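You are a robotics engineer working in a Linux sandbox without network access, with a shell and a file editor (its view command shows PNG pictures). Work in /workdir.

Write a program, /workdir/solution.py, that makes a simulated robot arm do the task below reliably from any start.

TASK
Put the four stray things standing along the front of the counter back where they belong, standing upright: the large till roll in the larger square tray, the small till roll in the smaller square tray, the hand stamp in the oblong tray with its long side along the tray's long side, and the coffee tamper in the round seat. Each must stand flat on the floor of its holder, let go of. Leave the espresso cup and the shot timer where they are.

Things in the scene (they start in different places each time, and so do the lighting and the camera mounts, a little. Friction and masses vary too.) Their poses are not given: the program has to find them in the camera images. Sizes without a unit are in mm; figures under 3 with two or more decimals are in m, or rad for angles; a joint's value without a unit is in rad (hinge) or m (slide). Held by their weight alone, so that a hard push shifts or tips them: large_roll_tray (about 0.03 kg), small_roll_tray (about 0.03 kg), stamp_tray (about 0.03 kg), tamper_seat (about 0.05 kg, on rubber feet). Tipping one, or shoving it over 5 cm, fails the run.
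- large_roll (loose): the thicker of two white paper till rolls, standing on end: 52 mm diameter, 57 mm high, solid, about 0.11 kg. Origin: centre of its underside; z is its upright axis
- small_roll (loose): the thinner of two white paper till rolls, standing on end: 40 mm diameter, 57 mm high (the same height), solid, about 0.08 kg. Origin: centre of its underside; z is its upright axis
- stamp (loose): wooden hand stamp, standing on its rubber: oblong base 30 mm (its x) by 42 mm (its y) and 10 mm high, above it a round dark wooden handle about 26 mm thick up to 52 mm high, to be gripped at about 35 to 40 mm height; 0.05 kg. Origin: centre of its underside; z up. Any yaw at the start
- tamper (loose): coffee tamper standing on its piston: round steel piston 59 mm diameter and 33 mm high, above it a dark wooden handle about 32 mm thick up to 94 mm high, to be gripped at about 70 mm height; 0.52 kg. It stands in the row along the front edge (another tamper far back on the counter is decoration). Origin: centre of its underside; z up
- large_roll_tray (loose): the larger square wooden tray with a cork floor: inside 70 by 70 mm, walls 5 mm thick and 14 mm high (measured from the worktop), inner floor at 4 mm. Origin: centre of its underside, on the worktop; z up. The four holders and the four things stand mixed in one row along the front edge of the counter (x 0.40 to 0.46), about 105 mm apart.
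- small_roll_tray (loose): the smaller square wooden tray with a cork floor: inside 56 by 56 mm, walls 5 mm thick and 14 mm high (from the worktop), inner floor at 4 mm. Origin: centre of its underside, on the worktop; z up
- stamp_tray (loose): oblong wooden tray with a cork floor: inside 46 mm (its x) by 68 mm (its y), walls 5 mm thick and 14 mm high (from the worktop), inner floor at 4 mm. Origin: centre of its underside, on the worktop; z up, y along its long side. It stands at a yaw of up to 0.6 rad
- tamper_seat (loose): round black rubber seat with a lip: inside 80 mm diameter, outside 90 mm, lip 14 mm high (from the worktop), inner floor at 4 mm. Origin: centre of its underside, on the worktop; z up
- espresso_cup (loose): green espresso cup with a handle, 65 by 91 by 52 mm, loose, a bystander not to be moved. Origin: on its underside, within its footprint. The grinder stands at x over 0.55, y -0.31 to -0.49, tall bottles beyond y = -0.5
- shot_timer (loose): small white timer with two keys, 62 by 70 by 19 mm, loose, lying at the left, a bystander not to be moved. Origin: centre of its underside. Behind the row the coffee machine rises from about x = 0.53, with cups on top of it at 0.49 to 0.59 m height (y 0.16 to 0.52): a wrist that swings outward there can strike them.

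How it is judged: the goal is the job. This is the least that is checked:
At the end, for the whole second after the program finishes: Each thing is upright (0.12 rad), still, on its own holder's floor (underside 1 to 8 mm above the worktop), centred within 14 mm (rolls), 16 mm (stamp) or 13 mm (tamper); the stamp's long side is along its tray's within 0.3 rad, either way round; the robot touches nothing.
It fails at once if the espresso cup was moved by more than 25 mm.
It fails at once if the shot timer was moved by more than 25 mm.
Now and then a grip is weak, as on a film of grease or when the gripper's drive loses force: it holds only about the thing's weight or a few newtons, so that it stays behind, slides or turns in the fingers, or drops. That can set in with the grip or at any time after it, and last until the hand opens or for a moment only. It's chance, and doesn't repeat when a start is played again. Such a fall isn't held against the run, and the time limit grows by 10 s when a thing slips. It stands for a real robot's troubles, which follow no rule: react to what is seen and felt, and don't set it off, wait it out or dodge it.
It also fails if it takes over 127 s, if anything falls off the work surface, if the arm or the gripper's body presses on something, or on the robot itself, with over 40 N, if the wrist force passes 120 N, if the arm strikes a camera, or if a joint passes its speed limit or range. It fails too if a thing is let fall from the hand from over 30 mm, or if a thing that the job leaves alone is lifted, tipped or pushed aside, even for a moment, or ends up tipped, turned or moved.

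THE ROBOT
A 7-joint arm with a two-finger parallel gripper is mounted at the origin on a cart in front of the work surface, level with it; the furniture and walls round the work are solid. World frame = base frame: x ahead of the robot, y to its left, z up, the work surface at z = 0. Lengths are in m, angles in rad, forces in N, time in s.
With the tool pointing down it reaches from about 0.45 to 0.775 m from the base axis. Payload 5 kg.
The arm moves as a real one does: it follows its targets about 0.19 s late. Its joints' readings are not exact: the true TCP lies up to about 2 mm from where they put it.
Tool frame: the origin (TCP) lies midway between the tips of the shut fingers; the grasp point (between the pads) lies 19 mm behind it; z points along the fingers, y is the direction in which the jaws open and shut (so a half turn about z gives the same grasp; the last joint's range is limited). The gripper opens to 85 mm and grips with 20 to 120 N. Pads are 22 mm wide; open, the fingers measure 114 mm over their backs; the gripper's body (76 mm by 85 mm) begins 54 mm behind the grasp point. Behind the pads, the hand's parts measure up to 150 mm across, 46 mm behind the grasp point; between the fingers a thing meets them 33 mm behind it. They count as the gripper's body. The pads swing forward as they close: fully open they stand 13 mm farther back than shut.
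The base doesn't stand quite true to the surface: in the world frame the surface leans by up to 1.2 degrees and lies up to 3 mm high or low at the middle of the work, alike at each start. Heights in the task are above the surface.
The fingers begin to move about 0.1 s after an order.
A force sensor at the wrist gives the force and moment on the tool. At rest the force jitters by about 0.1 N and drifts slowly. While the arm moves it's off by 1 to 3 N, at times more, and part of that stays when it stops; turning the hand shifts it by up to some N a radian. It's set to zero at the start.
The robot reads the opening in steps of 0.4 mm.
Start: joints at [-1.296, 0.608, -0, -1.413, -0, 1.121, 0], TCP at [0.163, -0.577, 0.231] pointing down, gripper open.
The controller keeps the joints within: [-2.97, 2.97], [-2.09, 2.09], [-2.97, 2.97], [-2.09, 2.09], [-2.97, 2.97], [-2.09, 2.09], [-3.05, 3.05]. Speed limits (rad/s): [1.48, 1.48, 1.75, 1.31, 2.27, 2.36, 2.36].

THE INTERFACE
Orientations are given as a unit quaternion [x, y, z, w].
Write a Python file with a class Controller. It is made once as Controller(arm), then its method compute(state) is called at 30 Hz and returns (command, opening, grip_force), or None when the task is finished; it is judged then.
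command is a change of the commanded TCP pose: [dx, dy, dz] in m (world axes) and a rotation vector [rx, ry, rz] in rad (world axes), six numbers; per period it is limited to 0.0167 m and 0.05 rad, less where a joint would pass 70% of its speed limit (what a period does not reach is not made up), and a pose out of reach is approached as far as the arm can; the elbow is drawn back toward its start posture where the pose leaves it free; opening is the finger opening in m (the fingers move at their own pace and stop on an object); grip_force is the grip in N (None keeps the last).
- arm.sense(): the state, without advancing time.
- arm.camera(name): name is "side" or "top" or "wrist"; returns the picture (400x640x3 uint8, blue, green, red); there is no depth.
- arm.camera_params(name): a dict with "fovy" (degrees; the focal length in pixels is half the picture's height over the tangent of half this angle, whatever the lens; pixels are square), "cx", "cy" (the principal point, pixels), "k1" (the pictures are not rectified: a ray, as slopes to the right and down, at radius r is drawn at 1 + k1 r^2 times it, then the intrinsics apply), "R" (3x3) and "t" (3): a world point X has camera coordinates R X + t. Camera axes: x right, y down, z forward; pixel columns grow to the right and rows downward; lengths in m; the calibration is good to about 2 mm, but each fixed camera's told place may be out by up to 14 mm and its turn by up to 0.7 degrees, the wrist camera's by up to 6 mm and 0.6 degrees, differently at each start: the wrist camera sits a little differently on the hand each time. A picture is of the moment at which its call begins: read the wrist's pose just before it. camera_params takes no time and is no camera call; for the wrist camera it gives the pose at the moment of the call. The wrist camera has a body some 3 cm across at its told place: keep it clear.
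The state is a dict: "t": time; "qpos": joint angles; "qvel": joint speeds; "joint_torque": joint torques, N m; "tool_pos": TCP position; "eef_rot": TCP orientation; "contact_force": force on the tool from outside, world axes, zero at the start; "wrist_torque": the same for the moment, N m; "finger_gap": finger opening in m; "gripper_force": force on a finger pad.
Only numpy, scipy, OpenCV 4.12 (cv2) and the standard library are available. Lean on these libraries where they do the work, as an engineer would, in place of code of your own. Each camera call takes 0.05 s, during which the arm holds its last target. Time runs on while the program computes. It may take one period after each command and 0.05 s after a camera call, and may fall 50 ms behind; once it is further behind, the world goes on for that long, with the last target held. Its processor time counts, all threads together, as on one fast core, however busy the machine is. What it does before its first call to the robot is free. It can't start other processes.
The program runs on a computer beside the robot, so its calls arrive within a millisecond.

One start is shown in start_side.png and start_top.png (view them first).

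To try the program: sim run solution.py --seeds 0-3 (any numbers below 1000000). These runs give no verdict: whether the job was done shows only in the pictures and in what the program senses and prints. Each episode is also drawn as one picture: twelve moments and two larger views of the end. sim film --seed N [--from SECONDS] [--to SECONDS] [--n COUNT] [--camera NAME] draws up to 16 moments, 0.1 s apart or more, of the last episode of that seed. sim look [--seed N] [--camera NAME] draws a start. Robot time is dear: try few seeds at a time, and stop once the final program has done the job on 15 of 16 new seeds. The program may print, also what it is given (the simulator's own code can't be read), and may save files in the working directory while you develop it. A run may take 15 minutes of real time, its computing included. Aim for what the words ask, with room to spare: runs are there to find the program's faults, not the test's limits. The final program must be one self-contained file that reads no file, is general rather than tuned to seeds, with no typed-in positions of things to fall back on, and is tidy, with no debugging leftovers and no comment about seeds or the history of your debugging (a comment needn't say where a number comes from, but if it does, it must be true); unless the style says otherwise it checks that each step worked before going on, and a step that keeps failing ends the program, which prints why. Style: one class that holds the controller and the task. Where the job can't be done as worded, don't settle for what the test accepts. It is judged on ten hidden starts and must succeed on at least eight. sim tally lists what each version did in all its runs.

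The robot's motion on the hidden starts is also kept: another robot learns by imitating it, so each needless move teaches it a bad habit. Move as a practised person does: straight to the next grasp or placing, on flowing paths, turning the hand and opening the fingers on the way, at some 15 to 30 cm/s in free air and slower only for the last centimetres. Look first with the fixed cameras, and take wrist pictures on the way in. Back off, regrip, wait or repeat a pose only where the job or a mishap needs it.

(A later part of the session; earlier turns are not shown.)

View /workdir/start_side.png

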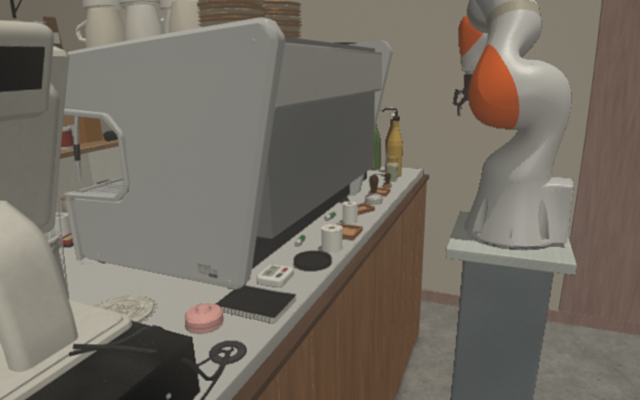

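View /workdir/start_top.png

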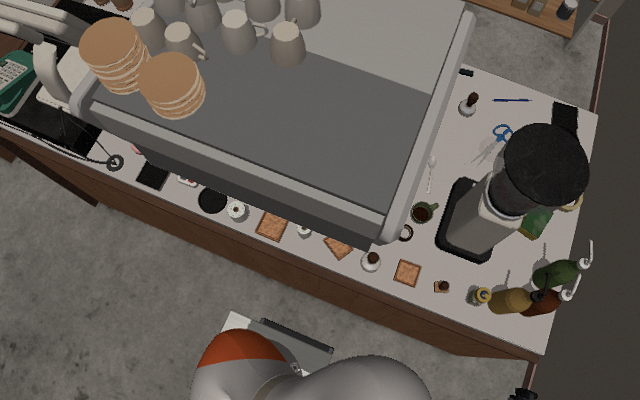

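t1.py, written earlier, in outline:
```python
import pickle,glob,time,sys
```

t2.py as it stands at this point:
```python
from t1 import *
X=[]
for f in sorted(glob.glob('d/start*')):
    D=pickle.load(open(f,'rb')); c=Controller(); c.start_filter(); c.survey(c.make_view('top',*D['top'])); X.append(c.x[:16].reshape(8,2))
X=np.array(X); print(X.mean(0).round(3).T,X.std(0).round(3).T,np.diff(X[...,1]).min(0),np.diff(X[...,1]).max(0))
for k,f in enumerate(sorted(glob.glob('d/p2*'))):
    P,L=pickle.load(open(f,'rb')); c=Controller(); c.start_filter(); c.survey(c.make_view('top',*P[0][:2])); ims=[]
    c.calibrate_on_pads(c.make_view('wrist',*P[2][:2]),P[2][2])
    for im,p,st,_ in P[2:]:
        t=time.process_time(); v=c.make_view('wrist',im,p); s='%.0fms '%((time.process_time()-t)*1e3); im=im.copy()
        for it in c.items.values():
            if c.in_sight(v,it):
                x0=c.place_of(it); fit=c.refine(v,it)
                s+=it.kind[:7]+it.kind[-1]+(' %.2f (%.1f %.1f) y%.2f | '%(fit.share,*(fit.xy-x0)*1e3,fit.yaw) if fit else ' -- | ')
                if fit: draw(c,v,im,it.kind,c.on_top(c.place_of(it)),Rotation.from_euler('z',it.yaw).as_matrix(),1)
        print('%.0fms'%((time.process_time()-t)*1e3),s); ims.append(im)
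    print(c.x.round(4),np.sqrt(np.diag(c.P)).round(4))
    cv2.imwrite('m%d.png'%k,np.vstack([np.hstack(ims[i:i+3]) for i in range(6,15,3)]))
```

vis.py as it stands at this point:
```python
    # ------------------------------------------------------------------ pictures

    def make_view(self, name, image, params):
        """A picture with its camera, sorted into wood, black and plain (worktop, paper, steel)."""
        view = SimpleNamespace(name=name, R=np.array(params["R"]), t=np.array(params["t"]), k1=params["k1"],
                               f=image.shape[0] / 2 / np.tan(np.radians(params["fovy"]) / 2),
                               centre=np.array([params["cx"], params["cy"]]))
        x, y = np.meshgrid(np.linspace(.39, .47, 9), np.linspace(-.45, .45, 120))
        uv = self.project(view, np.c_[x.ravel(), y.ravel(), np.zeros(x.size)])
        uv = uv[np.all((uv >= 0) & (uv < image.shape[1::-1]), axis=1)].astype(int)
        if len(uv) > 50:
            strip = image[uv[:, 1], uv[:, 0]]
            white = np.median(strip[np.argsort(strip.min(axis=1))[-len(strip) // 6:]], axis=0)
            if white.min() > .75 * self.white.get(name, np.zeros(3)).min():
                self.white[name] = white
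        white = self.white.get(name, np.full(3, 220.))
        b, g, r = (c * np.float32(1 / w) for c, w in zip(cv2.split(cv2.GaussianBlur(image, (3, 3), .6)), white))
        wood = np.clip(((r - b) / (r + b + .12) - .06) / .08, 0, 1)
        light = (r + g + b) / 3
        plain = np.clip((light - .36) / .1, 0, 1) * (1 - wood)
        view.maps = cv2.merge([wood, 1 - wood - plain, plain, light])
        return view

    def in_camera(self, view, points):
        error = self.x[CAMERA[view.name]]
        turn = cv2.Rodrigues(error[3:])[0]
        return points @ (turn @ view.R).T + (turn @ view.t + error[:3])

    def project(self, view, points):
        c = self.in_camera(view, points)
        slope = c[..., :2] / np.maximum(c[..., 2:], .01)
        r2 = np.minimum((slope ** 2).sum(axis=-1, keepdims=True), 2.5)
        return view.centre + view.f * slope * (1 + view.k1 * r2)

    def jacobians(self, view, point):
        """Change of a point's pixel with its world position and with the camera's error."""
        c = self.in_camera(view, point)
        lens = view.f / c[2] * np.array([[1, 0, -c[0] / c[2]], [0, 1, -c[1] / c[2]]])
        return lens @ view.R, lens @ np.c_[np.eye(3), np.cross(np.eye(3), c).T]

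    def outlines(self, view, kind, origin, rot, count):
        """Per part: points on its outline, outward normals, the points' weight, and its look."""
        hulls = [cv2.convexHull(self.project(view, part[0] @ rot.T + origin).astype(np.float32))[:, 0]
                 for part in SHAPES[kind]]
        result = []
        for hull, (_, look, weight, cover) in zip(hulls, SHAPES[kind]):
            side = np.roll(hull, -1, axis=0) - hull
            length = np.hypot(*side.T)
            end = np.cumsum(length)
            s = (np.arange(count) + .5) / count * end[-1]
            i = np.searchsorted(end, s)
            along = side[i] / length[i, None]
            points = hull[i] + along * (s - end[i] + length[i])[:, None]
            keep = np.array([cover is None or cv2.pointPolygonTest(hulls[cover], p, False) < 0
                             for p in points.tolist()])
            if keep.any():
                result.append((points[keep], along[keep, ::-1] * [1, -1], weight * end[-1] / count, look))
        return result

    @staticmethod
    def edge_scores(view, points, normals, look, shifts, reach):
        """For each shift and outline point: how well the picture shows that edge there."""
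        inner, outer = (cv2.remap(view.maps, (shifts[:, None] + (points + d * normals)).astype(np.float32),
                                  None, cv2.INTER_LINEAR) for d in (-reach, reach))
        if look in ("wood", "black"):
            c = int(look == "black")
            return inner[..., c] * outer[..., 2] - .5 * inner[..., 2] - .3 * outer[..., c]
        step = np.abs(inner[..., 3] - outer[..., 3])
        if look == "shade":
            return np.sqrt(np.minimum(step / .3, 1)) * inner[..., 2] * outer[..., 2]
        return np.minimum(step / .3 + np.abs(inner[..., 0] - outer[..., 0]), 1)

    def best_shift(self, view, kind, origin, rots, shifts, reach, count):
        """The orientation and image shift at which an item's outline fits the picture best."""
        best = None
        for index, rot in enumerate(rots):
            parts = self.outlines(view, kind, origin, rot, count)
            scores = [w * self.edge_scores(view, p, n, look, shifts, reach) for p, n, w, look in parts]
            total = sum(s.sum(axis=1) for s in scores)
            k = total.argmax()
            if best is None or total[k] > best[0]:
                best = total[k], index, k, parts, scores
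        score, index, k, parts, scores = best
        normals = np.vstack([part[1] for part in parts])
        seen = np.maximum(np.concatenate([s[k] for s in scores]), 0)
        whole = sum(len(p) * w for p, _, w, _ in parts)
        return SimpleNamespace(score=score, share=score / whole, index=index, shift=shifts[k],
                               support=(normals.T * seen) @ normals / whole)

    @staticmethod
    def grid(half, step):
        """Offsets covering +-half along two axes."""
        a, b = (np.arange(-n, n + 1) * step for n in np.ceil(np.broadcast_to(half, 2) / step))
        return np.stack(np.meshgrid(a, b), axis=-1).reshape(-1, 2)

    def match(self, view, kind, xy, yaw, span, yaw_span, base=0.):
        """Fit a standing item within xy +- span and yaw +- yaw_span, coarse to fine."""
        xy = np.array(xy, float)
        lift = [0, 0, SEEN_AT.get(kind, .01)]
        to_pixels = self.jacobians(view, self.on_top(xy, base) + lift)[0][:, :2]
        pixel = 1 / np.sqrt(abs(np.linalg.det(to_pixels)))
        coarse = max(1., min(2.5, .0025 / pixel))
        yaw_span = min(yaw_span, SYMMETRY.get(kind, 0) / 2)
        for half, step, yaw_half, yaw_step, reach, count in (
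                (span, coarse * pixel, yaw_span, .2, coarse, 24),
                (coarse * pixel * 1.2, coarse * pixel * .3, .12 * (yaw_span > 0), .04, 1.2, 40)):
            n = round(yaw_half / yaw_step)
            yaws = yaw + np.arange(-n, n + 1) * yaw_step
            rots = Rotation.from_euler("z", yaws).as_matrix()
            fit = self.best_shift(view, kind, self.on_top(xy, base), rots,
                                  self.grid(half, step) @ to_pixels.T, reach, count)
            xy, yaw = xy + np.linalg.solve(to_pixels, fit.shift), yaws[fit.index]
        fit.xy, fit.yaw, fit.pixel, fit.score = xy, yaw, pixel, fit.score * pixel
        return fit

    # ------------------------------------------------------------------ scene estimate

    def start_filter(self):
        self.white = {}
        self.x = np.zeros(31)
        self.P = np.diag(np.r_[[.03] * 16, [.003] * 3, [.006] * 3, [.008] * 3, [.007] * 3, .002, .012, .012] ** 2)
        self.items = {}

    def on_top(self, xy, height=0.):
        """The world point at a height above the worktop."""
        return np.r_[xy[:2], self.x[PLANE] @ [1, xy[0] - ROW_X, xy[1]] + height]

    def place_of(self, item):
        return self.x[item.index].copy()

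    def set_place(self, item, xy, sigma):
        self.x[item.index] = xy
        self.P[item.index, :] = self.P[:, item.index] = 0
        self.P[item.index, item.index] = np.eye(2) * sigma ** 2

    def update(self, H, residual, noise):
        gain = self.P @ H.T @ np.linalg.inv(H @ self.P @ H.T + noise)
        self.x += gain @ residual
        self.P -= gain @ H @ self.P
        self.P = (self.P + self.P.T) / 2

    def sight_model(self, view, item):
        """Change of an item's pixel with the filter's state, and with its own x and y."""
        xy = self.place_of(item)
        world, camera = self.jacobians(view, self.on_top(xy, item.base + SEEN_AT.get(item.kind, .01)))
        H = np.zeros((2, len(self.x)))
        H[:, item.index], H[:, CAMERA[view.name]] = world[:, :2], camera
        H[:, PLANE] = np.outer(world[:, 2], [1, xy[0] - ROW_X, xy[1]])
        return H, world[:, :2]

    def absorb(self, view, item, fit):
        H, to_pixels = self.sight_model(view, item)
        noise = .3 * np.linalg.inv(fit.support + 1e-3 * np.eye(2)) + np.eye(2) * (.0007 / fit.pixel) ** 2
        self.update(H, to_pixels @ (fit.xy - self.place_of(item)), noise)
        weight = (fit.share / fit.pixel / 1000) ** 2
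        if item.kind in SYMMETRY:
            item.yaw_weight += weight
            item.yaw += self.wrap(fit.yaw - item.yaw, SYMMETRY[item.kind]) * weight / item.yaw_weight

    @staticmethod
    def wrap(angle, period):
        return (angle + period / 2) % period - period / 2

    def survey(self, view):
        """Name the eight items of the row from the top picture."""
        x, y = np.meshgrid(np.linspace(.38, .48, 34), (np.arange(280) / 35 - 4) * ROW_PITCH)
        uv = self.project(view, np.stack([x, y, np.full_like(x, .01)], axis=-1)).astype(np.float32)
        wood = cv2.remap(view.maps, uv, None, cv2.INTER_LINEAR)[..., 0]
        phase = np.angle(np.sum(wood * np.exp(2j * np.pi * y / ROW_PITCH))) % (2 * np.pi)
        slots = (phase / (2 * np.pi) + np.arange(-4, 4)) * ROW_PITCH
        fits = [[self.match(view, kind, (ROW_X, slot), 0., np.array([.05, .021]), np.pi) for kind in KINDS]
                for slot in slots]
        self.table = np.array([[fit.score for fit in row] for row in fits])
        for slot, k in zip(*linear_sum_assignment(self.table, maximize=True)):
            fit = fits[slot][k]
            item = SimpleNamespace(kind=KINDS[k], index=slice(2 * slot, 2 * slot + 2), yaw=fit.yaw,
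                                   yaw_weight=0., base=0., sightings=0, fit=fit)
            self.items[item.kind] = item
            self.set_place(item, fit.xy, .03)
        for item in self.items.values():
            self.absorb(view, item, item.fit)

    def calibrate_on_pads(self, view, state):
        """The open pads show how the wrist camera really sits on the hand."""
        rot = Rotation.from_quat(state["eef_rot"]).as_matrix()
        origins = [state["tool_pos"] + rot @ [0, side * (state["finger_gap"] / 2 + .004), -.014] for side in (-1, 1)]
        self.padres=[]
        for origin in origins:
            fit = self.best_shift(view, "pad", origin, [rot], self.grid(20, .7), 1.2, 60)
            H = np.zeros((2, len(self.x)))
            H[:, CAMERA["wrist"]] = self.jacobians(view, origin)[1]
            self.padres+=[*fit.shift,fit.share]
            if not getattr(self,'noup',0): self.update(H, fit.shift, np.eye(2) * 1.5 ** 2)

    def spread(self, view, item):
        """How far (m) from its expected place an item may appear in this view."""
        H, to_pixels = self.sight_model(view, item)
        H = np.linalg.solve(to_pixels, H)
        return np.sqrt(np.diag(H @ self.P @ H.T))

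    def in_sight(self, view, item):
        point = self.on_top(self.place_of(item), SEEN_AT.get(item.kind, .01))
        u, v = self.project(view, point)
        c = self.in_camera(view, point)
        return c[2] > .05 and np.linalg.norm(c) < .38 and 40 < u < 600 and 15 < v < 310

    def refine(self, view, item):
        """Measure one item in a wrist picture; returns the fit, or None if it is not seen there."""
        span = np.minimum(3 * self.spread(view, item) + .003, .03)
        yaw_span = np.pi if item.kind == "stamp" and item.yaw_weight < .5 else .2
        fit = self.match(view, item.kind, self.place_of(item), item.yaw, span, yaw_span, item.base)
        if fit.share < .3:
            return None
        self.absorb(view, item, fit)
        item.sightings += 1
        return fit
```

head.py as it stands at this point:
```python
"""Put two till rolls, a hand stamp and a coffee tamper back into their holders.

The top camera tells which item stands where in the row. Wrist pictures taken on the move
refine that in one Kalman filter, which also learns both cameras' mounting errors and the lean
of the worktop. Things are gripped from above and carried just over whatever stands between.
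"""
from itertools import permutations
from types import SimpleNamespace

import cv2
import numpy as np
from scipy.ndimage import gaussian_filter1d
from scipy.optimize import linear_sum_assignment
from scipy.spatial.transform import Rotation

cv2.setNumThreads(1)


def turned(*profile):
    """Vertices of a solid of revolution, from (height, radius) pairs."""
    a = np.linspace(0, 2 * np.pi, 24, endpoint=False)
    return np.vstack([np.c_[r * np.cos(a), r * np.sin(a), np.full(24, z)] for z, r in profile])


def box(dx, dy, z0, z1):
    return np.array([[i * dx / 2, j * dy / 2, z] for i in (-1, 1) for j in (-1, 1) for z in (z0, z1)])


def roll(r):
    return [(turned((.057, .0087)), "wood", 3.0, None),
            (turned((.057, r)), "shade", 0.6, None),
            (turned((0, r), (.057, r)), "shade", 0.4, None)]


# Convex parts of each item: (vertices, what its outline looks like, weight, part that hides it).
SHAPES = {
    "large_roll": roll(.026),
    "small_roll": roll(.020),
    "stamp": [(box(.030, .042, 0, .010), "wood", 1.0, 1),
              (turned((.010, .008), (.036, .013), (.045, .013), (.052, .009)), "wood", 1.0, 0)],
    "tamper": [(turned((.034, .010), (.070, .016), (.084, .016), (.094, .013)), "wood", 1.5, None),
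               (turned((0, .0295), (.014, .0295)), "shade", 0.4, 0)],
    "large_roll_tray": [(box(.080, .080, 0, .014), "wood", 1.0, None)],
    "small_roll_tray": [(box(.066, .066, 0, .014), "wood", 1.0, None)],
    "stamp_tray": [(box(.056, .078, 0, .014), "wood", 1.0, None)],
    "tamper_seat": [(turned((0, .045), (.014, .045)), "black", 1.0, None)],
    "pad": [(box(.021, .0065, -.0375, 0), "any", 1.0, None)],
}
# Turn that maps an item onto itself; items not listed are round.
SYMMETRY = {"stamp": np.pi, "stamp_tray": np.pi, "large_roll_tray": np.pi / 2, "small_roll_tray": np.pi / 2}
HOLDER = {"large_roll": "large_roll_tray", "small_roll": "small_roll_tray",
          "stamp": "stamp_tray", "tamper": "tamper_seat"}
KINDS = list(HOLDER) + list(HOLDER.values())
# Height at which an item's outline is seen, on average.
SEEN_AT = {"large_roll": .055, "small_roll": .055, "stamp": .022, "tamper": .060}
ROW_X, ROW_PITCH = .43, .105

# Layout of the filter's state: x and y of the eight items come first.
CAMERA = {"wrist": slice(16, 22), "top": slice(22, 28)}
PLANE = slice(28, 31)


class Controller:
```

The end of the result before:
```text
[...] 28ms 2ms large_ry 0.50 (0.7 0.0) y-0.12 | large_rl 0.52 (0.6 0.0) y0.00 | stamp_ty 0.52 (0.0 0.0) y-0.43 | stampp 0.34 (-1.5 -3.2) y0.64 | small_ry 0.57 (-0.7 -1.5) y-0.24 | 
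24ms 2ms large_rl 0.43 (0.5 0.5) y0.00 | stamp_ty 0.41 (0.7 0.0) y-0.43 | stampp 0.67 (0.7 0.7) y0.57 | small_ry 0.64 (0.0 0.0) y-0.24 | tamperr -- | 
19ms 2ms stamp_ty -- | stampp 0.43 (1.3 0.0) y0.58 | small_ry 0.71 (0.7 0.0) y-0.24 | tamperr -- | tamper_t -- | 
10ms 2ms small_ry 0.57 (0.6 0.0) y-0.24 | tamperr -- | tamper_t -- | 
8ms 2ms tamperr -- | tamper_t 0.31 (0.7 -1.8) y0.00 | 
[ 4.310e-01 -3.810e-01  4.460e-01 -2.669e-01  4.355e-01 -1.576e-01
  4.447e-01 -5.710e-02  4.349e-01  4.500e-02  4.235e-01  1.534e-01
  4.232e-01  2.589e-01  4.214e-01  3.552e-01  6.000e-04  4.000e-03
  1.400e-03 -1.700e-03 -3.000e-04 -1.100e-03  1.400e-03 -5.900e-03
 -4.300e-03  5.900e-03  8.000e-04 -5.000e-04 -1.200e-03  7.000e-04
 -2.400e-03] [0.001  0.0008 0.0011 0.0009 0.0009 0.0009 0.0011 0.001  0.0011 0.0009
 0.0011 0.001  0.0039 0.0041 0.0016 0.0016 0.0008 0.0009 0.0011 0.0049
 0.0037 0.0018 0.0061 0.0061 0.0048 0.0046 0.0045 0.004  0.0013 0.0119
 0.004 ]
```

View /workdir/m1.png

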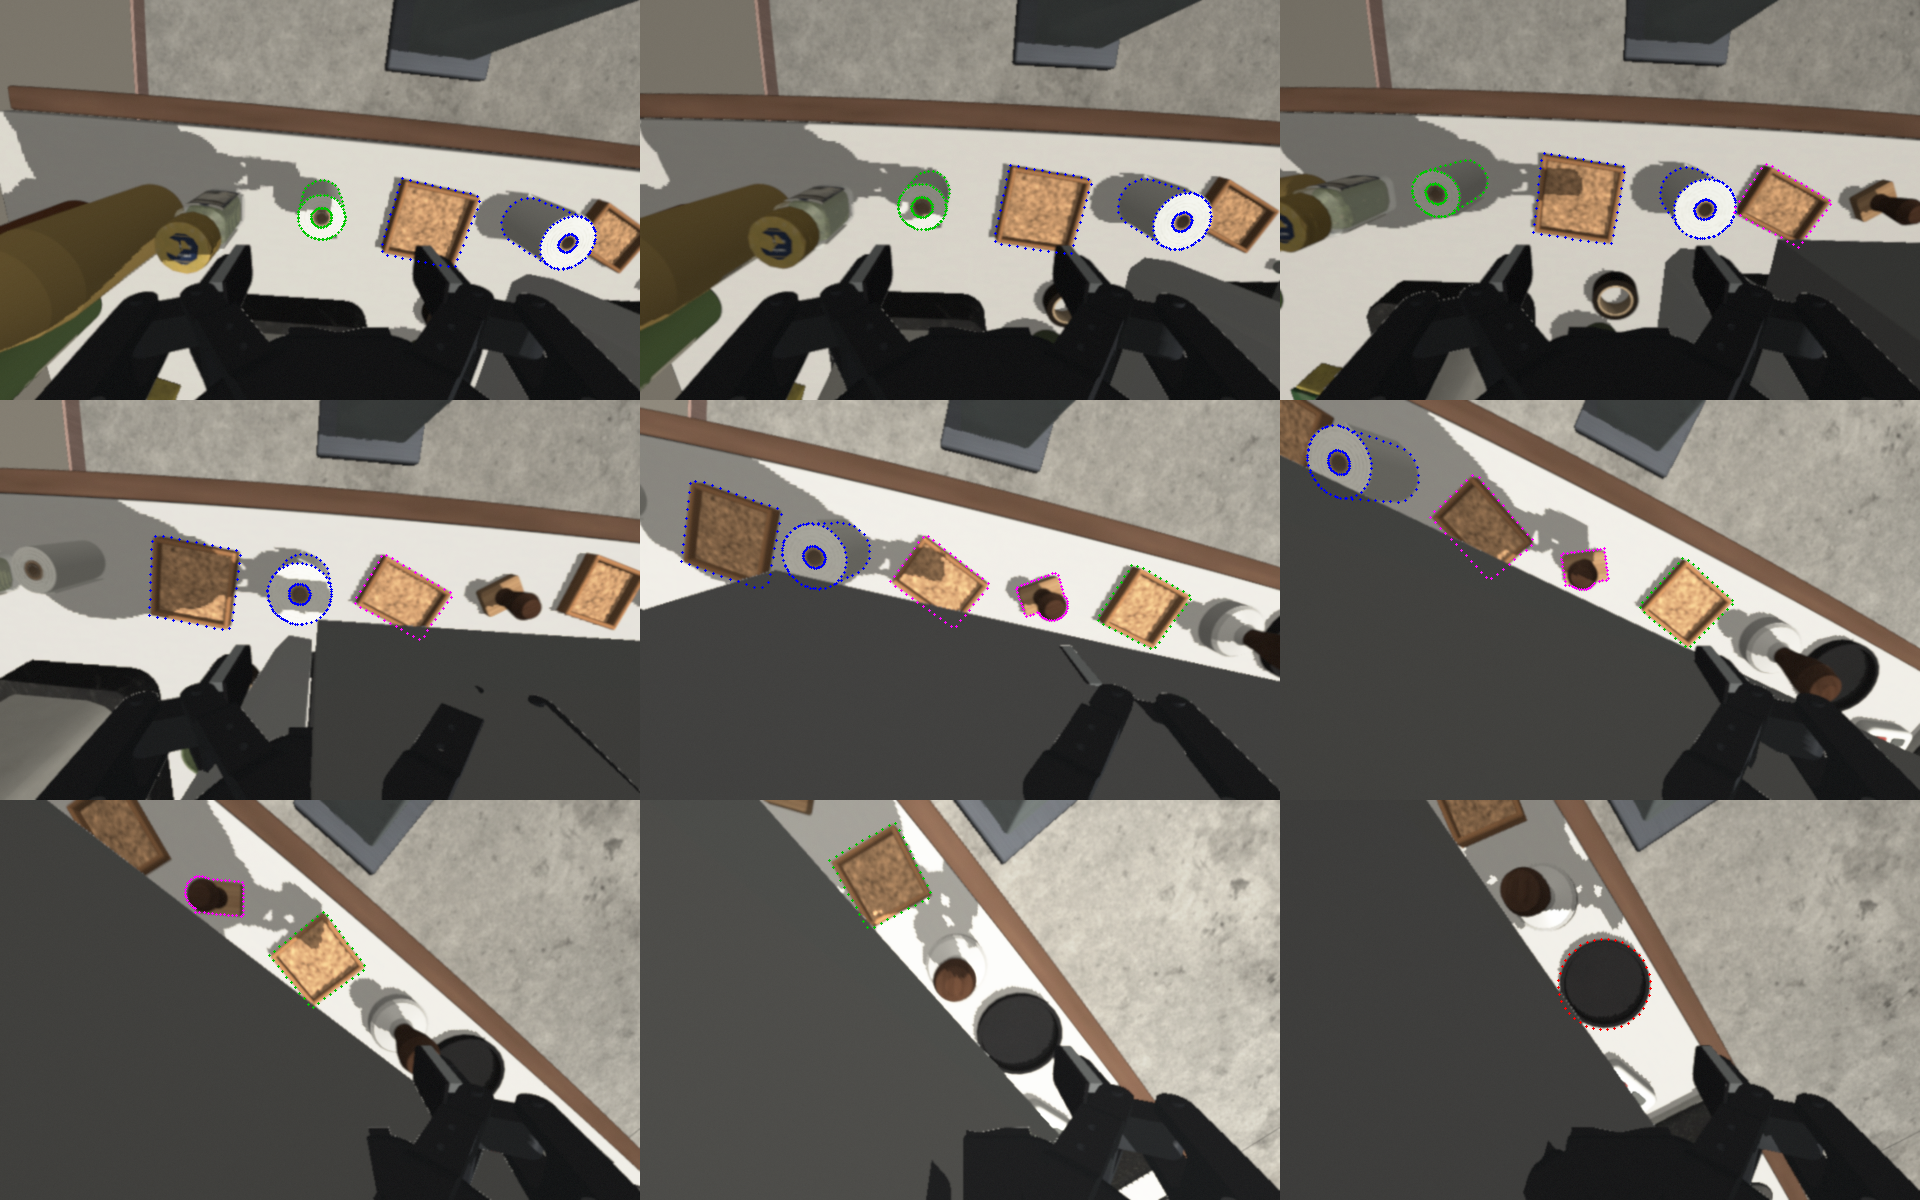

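```bash
cd /workdir; python3 - <<'E'
s=open('vis.py').read()
s=s.replace("""                (span, coarse * pixel, yaw_span, .2, coarse, 24),
                (coarse * pixel * 1.2, coarse * pixel * .3, .12 * (yaw_span > 0), .04, 1.2, 40)):""","""                (span, coarse * pixel, yaw_span, .2, coarse * 1.4, 24),
                (coarse * pixel * 1.2, coarse * pixel * .3, .12 * (yaw_span > 0), .04, coarse * 1.2, 40)):""")
s=s.replace("""        view.maps = cv2.merge([wood, 1 - wood - plain, plain, light])""","""        view.maps = cv2.merge([wood, 1 - wood - plain, plain, light])
        if name == "wrist":
            view.maps = cv2.GaussianBlur(view.maps, (7, 7), 1.2)""")
open('vis.py','w').write(s)
E
cat > t3.py <<'E'
from t1 import *
out=[]
for k,f in enumerate(sorted(glob.glob('d/p2*'))):
    P,L=pickle.load(open(f,'rb')); c=Controller(); c.start_filter(); c.survey(c.make_view('top',*P[0][:2])); ims=[]
    c.calibrate_on_pads(c.make_view('wrist',*P[2][:2]),P[2][2])
    for im,p,st,_ in P[2:]:
        v=c.make_view('wrist',im,p)
        for it in c.items.values():
            if c.in_sight(v,it):
                fit=c.refine(v,it)
                if it.kind in('stamp','tamper','tamper_seat'):
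                    o=c.on_top(c.place_of(it)); u=(c.project(v,o+[0,0,SEEN_AT.get(it.kind,0)])*3).astype(int)
                    a=cv2.resize(im,None,fx=3,fy=3); b=cv2.resize((v.maps[...,[2,1,0]]*255).clip(0,255).astype('uint8'),None,fx=3,fy=3)
                    draw(c,v,a,it.kind,o,Rotation.from_euler('z',it.yaw).as_matrix(),3)
                    t=np.vstack([cv2.getRectSubPix(z,(300,240),tuple(map(float,u))) for z in(a,b)]); cv2.putText(t,'%.2f'%(fit.share if fit else 0),(5,20),0,.7,(0,255,255),2); out.append(t)
print(len(out)); out=out[:24]+[out[0]*0]*24
cv2.imwrite('m.png',np.vstack([np.hstack(out[i:i+6]) for i in range(0,24,6)]))
E
python3 t3.py
```

View /workdir/m.png

```text
24
```

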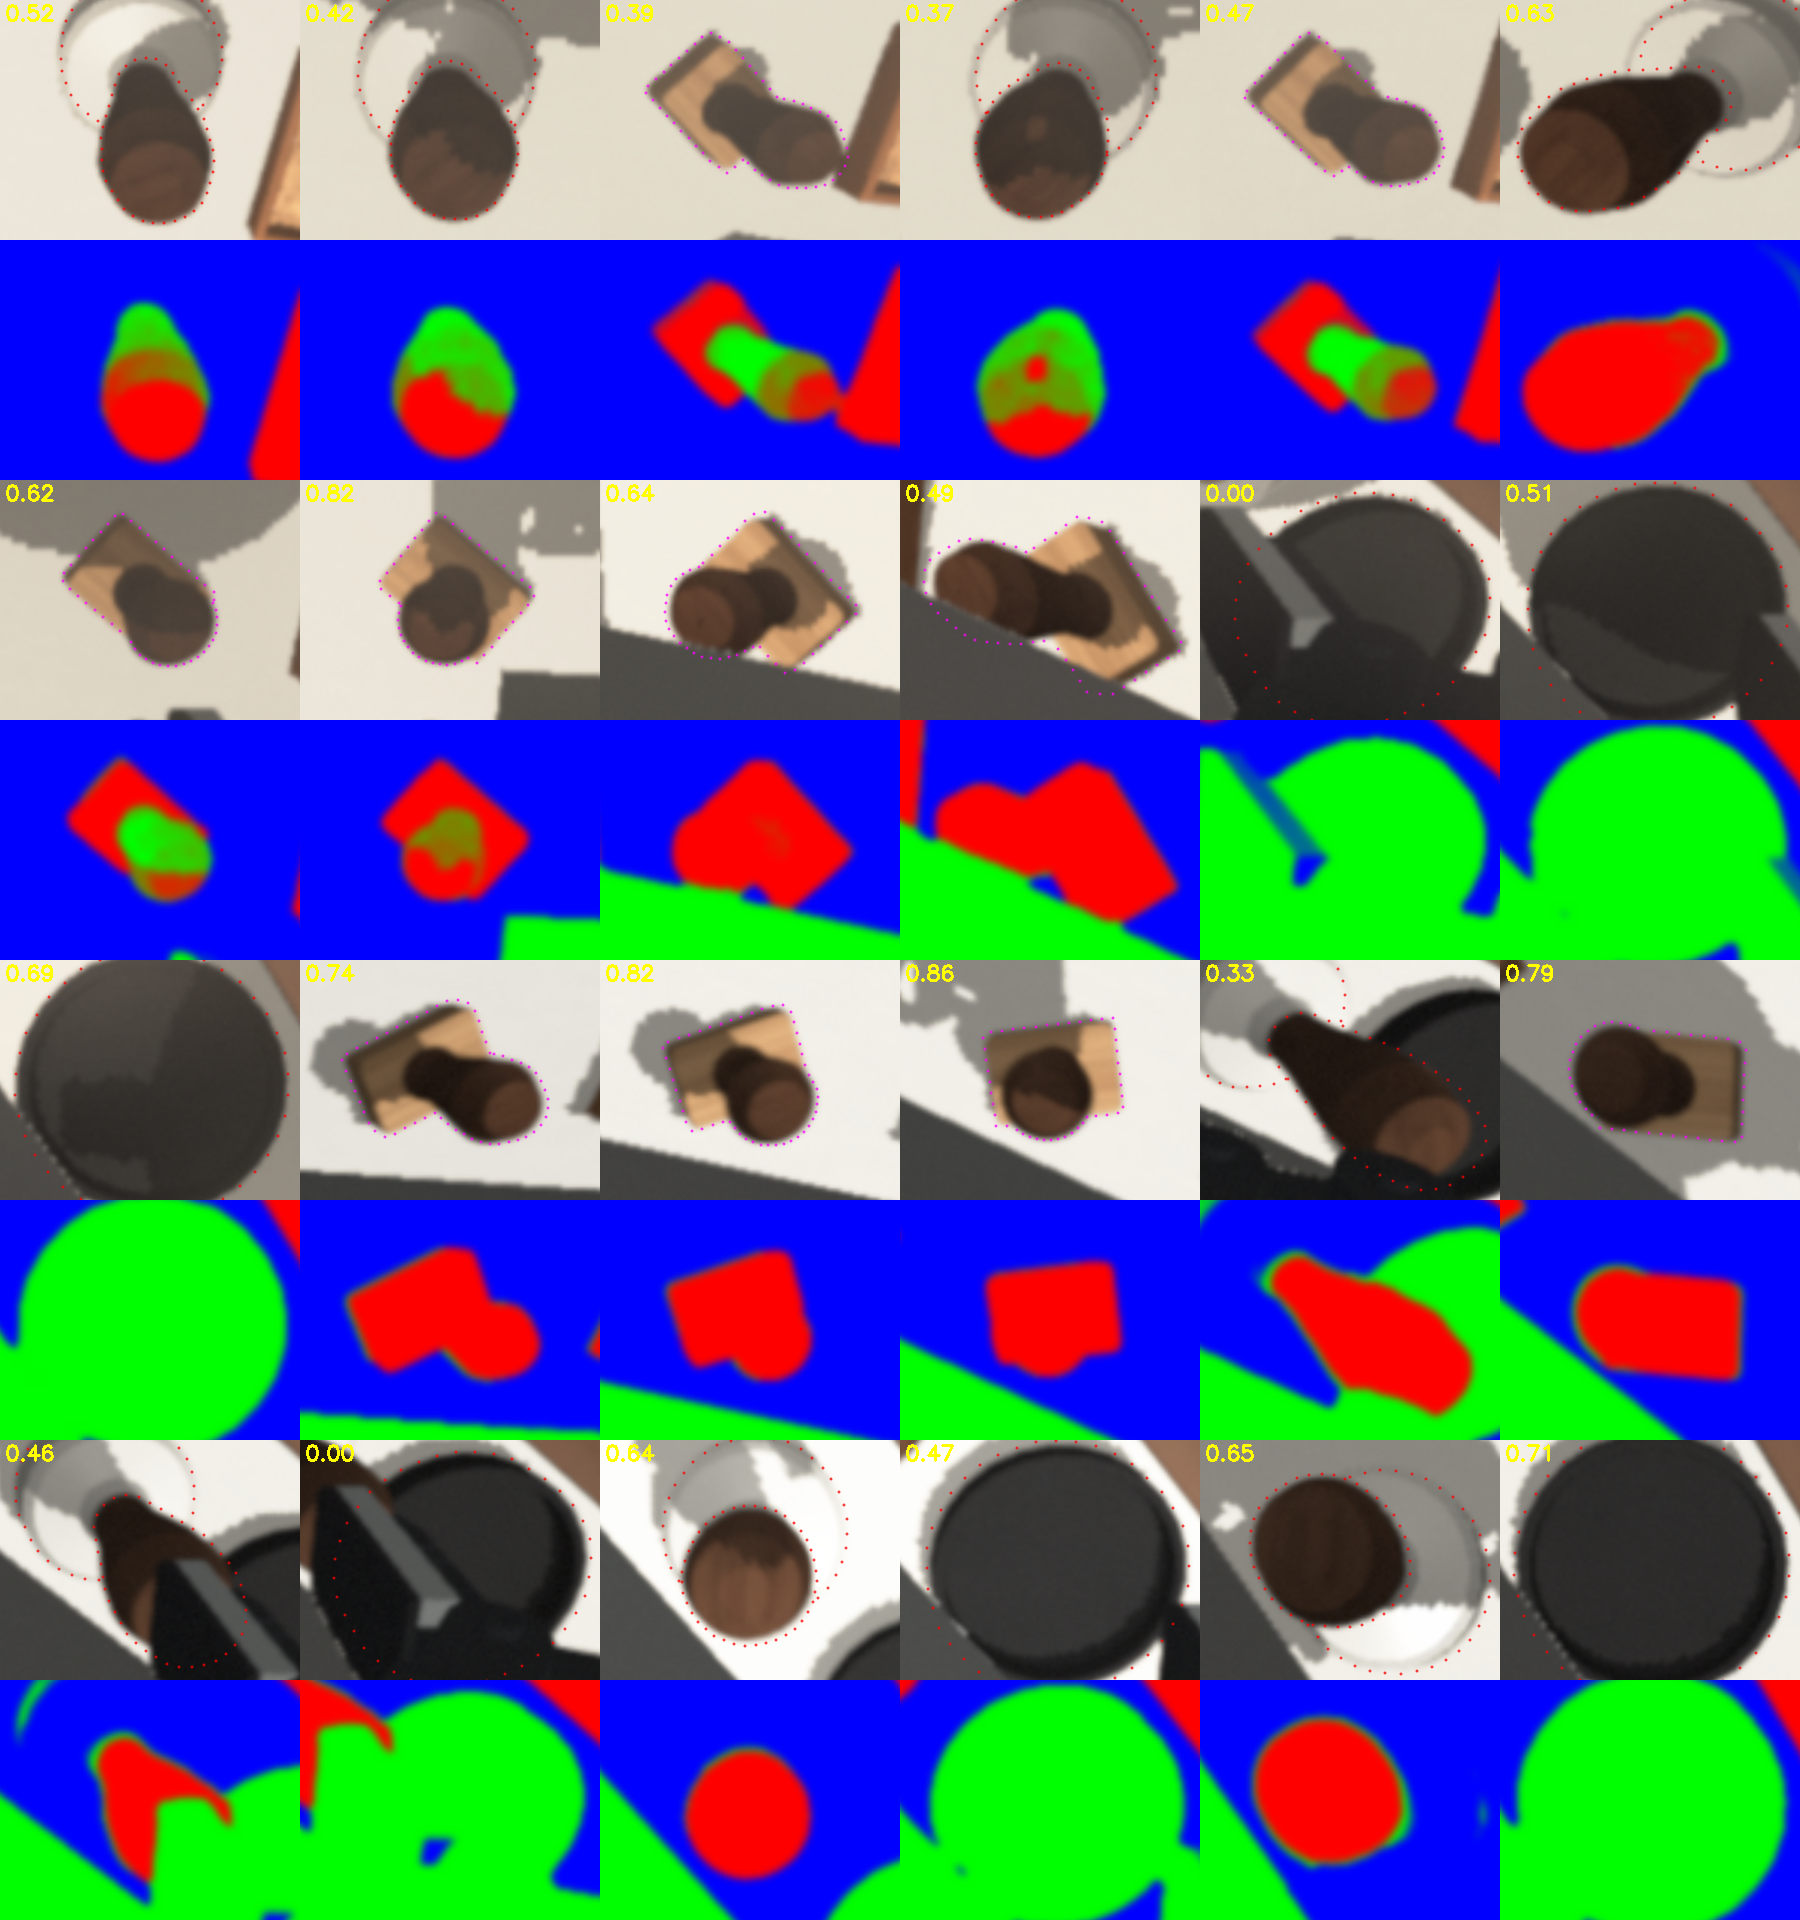

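```bash
cd /workdir; python3 - <<'E'
s=open('vis.py').read()
s=s.replace("""                                  None, cv2.INTER_LINEAR) for d in (-reach, reach))
        if look in ("wood", "black"):
            c = int(look == "black")
            return inner[..., c] * outer[..., 2] - .5 * inner[..., 2] - .3 * outer[..., c]
""","""                                  None, cv2.INTER_LINEAR) for d in (-reach - blur, reach - blur))
        if look in COLOURS:
            own = inner[..., :2] @ COLOURS[look]
            return own * outer[..., 2] - .5 * inner[..., 2] - .3 * outer[..., int(look == "black")]
""")
s=s.replace('''        inner, outer = (cv2''','''        blur = .8 if view.name == "wrist" and look in COLOURS else 0.  # the bright worktop bleeds inward
        inner, outer = (cv2''')
s=s.replace('''self.table = np.array([[fit.score for fit in row] for row in fits])
        for slot, k in zip(*linear_sum_assignment(self.table, maximize=True)):''','''self.table = np.array([[fit.score for fit in row] for row in fits])
        for slot, k in zip(*linear_sum_assignment(self.table, maximize=True)):''')
open('vis.py','w').write(s)
s=open('head.py').read()
s=s.replace('(.052, .009)), "wood"','(.052, .009)), "dark wood"').replace('(.034, .010), (.070, .016), (.084, .016), (.094, .013)), "wood"','(.036, .009), (.070, .016), (.084, .016), (.094, .013)), "dark wood"')
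s=s.replace("# Turn that maps","""# How much of the picture's wood and black classes counts as each colour.
COLOURS = {"wood": np.float32([1, 0]), "dark wood": np.float32([1, .6]), "black": np.float32([0, 1])}
# Turn that maps""")
s=s.replace("""
# Layout of""","""
# Things: height, footprint radius, width in the jaws, TCP height over the underside, opening, grip force.
THINGS = {
    "large_roll": SimpleNamespace(top=.057, radius=.026, width=.052, grip_z=.016, opening=.078, force=50),
    "small_roll": SimpleNamespace(top=.057, radius=.020, width=.040, grip_z=.018, opening=.074, force=50),
    "stamp": SimpleNamespace(top=.052, radius=.026, width=.026, grip_z=.019, opening=.054, force=40),
    "tamper": SimpleNamespace(top=.094, radius=.030, width=.032, grip_z=.050, opening=.060, force=90),
}
RIM, FLOOR, HOLDER_RADIUS = .014, .004, .055
CLEARANCE = .016
MIN_REACH = .435

PERIOD = 1 / 30
CRUISE, CREEP, ACCELERATION = .26, .02, .8
YAW_ARM = .24  # m of path that a radian of turning counts as
MAX_TWIST = 2.78  # of the last joint, short of its limit

# Layout of""")
open('head.py','w').write(s)
E
cat > mot.py <<'E'
    def __init__(self, arm):
        self.arm = arm
        self.state = arm.sense()
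        self.start_filter()
        self.target = self.state["tool_pos"].copy()
        self.target_rot = Rotation.from_quat(self.state["eef_rot"])
        self.yaw = self.target_rot.as_euler("ZYX")[0]
        self.opening, self.force = .085, 40
        self.held = None
        self.last_picture = -1.
        self.script = self.run()

    def compute(self, state):
        self.state = state
        try:
            return next(self.script), self.opening, self.force
        except StopIteration:
            return None
        except RuntimeError as reason:
            print("Giving up:", reason)
            return None

    # ------------------------------------------------------------------ motion

    def step_to(self, pose):
        """The command that takes the target to a pose (x, y, z, yaw) with the tool pointing down."""
        move = pose[:3] - self.target
        turn = (Rotation.from_euler("ZX", [pose[3], np.pi]) * self.target_rot.inv()).as_rotvec()
        move *= min(1, .016 / (np.linalg.norm(move) + 1e-12))
        turn *= min(1, .049 / (np.linalg.norm(turn) + 1e-12))
        self.target = self.target + move
        self.target_rot = Rotation.from_rotvec(turn) * self.target_rot
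        self.yaw = pose[3]
        return np.r_[move, turn]

    def pose(self):
        return np.r_[self.target, self.yaw]

    def headroom(self, points):
        """The least TCP height at each point that keeps hand and load over the items."""
        hang = THINGS[self.held.kind].grip_z if self.held else 0.
        reach = .042 if self.held else .054
        z = np.zeros(len(points))
        for item in self.items.values():
            if item is not self.held:
                thing = THINGS.get(item.kind)
                radius, top = (thing.radius, thing.top + item.base) if thing else (HOLDER_RADIUS, RIM)
                spot = self.on_top(self.place_of(item), top + hang + CLEARANCE)
                near = np.linalg.norm(points - spot[:2], axis=1) < radius + reach
                z[near] = np.maximum(z[near], spot[2])
        return z

    def plan(self, goal):
        """A rounded path up, over the row and down to the goal, with the time at each point."""
        start = self.pose()
        u = np.linspace(0, 1, 120)
        over = start + u[:, None] * (goal - start)
        over[:, 0] = np.maximum(over[:, 0], np.sqrt(np.maximum(MIN_REACH ** 2 - over[:, 1] ** 2, 0))
                                * (np.abs(u - .5) < .45))
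        z = np.maximum(over[:, 2], self.headroom(over[:, :2]))
        z[[0, -1]] += np.minimum(z[[0, -1]] - over[[0, -1], 2], .008)
        hull = cv2.convexHull(np.float32(np.r_[np.c_[u, z], [[0, -1], [1, -1]]]))[:, 0]
        over[:, 2] = np.interp(u, *np.array(sorted(p for p in hull.tolist() if p[1] > -1)).T)

        scale = np.array([1, 1, 1, YAW_ARM])
        corners = np.vstack([start, over, goal]) * scale
        s = np.r_[0, np.cumsum(np.linalg.norm(np.diff(corners, axis=0), axis=1) + 1e-9)]
        even = np.linspace(0, s[-1], int(s[-1] / .002) + 4)
        path = np.stack([np.interp(even, s, c) for c in corners.T], axis=1)
        path = np.pad(path, ((30, 30), (0, 0)), mode="reflect", reflect_type="odd")
        path = gaussian_filter1d(path, 6, axis=0)[30:-30]

        ds = np.linalg.norm(np.diff(path, axis=0), axis=1) + 1e-9
        heading = np.diff(path, axis=0) / ds[:, None]
        bend = np.linalg.norm(np.diff(heading, axis=0), axis=1) / ds[1:]
        speed = np.r_[0, np.minimum(CRUISE, np.sqrt(ACCELERATION / (bend + 1e-6))), 0]
        left = np.r_[np.cumsum(ds[::-1])[::-1], 0]
        speed = np.minimum(speed, .04 + 3.5 * left)
        for i in range(len(ds)):
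            speed[i + 1] = min(speed[i + 1], np.sqrt(speed[i] ** 2 + 2 * ACCELERATION * ds[i]))
        for i in reversed(range(len(ds))):
            speed[i] = min(speed[i], np.sqrt(speed[i + 1] ** 2 + 2 * ACCELERATION * ds[i]))
        return path / scale, np.r_[0, np.cumsum(2 * ds / (speed[1:] + speed[:-1]))]

    def travel(self, goal, each_step):
        """Move to goal(), following its corrections on the way.

        each_step(seconds left) runs every period; a true result stops the move and is returned.
        """
        path, times = self.plan(goal())
        clock, began, shift = 0., self.arm.sense()["t"], np.zeros(4)
        while True:
            event = each_step(times[-1] - clock)
            if event:
                return event
            # Time lost to a picture is made up over the next few periods.
            behind = self.arm.sense()["t"] + PERIOD - began - clock
            began += max(0., behind - 3 * PERIOD)
            clock += np.clip(behind, PERIOD, 1.25 * PERIOD)
            wanted = (goal() - path[-1]) * min(1, 2 * clock / times[-1])
            limit = np.array([.002, .002, .002, .01])
            shift += np.clip(.3 * (wanted - shift), -limit, limit)
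            yield self.step_to(np.array([np.interp(clock, times, c) for c in path.T]) + shift)
            if clock >= times[-1] and np.all(np.abs(wanted - shift) < limit / 2):
                return None

    def wait_for(self, condition, timeout):
        end = self.state["t"] + timeout
        while not condition():
            if self.state["t"] > end:
                return False
            yield np.zeros(6)
        return True

    # ------------------------------------------------------------------ task

    def picture(self, name):
        params = self.arm.camera_params(name)
        self.last_picture = self.arm.sense()["t"]
        return self.make_view(name, self.arm.camera(name), params)

    def watch(self, wanted, interval=.35):
        """Take a wrist picture now and then while one of the wanted items is near, and refine the row."""
        near = min(np.linalg.norm(self.place_of(item) - self.state["tool_pos"][:2]) for item in wanted)
        if self.state["t"] - self.last_picture < interval or near > .25:
            return None
        view = self.picture("wrist")
        for item in self.items.values():
            if item is not self.held and self.in_sight(view, item):
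                self.refine(view, item)
        return view

    @staticmethod
    def least_yaw(xy):
        return np.arctan2(xy[1], xy[0]) - MAX_TWIST

    def easy_yaw(self, xy):
        """The hand's yaw that keeps its camera on the robot's side, away from the machine."""
        return max(-np.pi, self.least_yaw(xy))

    def stamp_turn(self):
        return self.items["stamp_tray"].yaw - self.items["stamp"].yaw

    def choose_next(self, todo):
        """The first thing of the order with the least empty travel and the lowest carries."""
        def cost(order):
            y = {kind: self.place_of(item)[1] for kind, item in self.items.items()}
            here, total = self.target[1], 0.
            for kind in order:
                low, high = sorted((y[kind], y[HOLDER[kind]]))
                height = max([THINGS[k].top for k in THINGS if low < y[k] < high], default=RIM)
                total += abs(y[kind] - here) + 4 * height
                here = y[kind] = y[HOLDER[kind]]
            return total
        return self.items[min(permutations(todo), key=cost)[0]]

    def choose_yaws(self, item):
        """The hand's yaw for picking, and its turn from there to placing."""
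        here, there = self.place_of(item), self.place_of(self.items[HOLDER[item.kind]])
        if item.kind != "stamp":
            return self.easy_yaw(here), self.easy_yaw(there) - self.easy_yaw(here)
        options = []
        for turn in self.wrap(self.stamp_turn(), np.pi) + np.array([-np.pi, 0, np.pi]):
            yaw = max((self.easy_yaw(here) + self.easy_yaw(there) - turn) / 2,
                      self.least_yaw(here), self.least_yaw(there) - turn)
            options.append((max(yaw, yaw + turn) + .3 * abs(turn), yaw, turn))
        return min(options)[1:]

    def pick(self, item):
        thing = THINGS[item.kind]
        yaw, turn = self.choose_yaws(item)
        start = self.state["tool_pos"].copy()

        def each_step(left):
            if np.linalg.norm(self.state["tool_pos"][:2] - start[:2]) > .01:
                self.opening = thing.opening
            if left > .3:
                self.watch([item])

        def goal():
            return np.r_[self.on_top(self.place_of(item), item.base + thing.grip_z), yaw]

        yield from self.travel(goal, each_step)
        yield from self.wait_for(lambda: np.linalg.norm(self.state["tool_pos"] - self.target) < .005, .5)
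        self.opening, self.force = 0., thing.force
        yield from self.wait_for(lambda: self.state["gripper_force"] > .6 * thing.force, 1.5)
        gap = self.state["finger_gap"]
        other = {"large_roll": "small_roll", "small_roll": "large_roll"}.get(item.kind)
        if other and abs(gap - THINGS[other].width) < .004:
            self.items[item.kind], self.items[other] = self.items[other], item
            self.items[item.kind].kind, item.kind = item.kind, other
        if abs(gap - THINGS[item.kind].width) > .006:
            raise RuntimeError(f"grip {item.kind} {gap}")
        self.held = item
        return turn

    def put(self, item, turn):
        thing, holder = THINGS[item.kind], self.items[HOLDER[item.kind]]
        yaw = self.yaw
        grip_z = self.target[2] - self.on_top(self.target, item.base)[2]

        def goal():
            spot = self.place_of(holder)
            end = self.easy_yaw(spot)
            if item.kind == "stamp":
                end = yaw + turn + self.wrap(self.stamp_turn() - turn, np.pi)
            return np.r_[self.on_top(spot, FLOOR + grip_z + .001), end]

        loads = []

        def touched():
            loads.append(self.state["contact_force"][2])
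            return len(loads) > 8 and loads[-1] - np.median(loads[-10:-2]) > 4

        def each_step(left):
            if self.state["finger_gap"] < thing.width - .008:
                return "lost"
            if touched() and left < .5:
                return "touched"
            if left > .5:
                self.watch([holder, item])

        event = yield from self.travel(goal, each_step)
        if event == "lost":
            raise RuntimeError("lost")
        while not touched() and not event and self.target[2] > goal()[2] - .012:
            yield self.step_to(self.pose() - [0, 0, CREEP * PERIOD, 0])
        print(item.kind, 'touch', event, 'dz %.1f' % (1e3 * (self.state["tool_pos"][2] - goal()[2] + .001)), 'gap', self.state["finger_gap"], 't', self.state['t'])
        self.opening = thing.width + .022
        yield self.step_to(np.r_[self.target[:2], self.state["tool_pos"][2], self.yaw])
        yield from self.wait_for(lambda: self.state["finger_gap"] > thing.width + .008, 1.)
        self.held = None
        self.set_place(item, self.place_of(holder), .004)
        item.base, item.yaw, item.yaw_weight = FLOOR, holder.yaw, 0.

    def run(self):
        self.survey(self.picture("top"))
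        self.calibrate_on_pads(self.picture("wrist"), self.state)
        todo = list(THINGS)
        while todo:
            item = self.choose_next(todo)
            turn = yield from self.pick(item)
            yield from self.put(item, turn)
            todo.remove(item.kind)
        up = self.pose()
        up[2] = self.headroom(up[None, :2])[0] + .01
        yield from self.travel(lambda: up, lambda left: None)

E
cat > dbg.py <<'E'

import pickle, time
_C = Controller
class Controller(_C):
    def __init__(s, arm):
        s.pics=[]; s.log=[]; s.notes=[]
        class A:
            sense=arm.sense; camera_params=arm.camera_params
            def camera(_, n):
                p=arm.camera_params(n); st=arm.sense(); im=arm.camera(n)
                s.pics.append((im,p,st,n,s.x.copy(),{k:dict(vars(i)) for k,i in s.items.items()},s.held and s.held.kind)); return im
        s.fn='/workdir/d/run_%d.pkl'%(time.time()*1000%1e9); print(s.fn)
        _C.__init__(s, A())
    def compute(s, st):
        r=_C.compute(s, st)
        s.log.append(dict(st,target=s.pose(),op=s.opening,F=s.force,held=s.held and s.held.kind))
        if r is None:
            print({k:(1e3*(s.place_of(s.items[k])-s.place_of(s.items[h]))).round(1).tolist() for k,h in HOLDER.items()}, 'stamp yaw %.2f'%s.wrap(s.items['stamp'].yaw-s.items['stamp_tray'].yaw,np.pi), 'plane',s.x[PLANE].round(4))
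            pickle.dump((s.pics,s.log),open(s.fn,'wb'))
        return r
E
cat > mk.sh <<'E'
cat head.py mot.py vis.py > solution.py; cat solution.py dbg.py > dev.py
E
sh mk.sh; python3 t2.py | grep -c -- '--'; sim run dev.py --seeds 0-1
```

```text
2
seed 0: stopped at 0.00 s: the program stopped with an error, or used up its computing time (0.0 s)
  peaks (forces smoothed over 0.04 s; joint_speed as a share of its limit): {'wrist_N': 0.0, 'joint_speed': 0.0}
  printed:
    Traceback (most recent call last):
      File "/workdir/dev.py", line 561, in __init__
        _C.__init__(s, A())
        ~~~~~~~~~~~^^^^^^^^
      File "/workdir/dev.py", line 84, in __init__
        self.state = arm.sense()
                     ~~~~~~~~~^^
    TypeError: make.<locals>.<lambda>() takes 0 positional arguments but 1 was given
    /workdir/d/run_222378648.pkl
seed 1: stopped at 0.00 s: the program stopped with an error, or used up its computing time (0.0 s)
  peaks (forces smoothed over 0.04 s; joint_speed as a share of its limit): {'wrist_N': 0.0, 'joint_speed': 0.0}
  printed:
    Traceback (most recent call last):
      File "/workdir/dev.py", line 561, in __init__
        _C.__init__(s, A())
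        ~~~~~~~~~~~^^^^^^^^
      File "/workdir/dev.py", line 84, in __init__
        self.state = arm.sense()
                     ~~~~~~~~~^^
    TypeError: make.<locals>.<lambda>() takes 0 positional arguments but 1 was given
    /workdir/d/run_222378648.pkl
2 run
```

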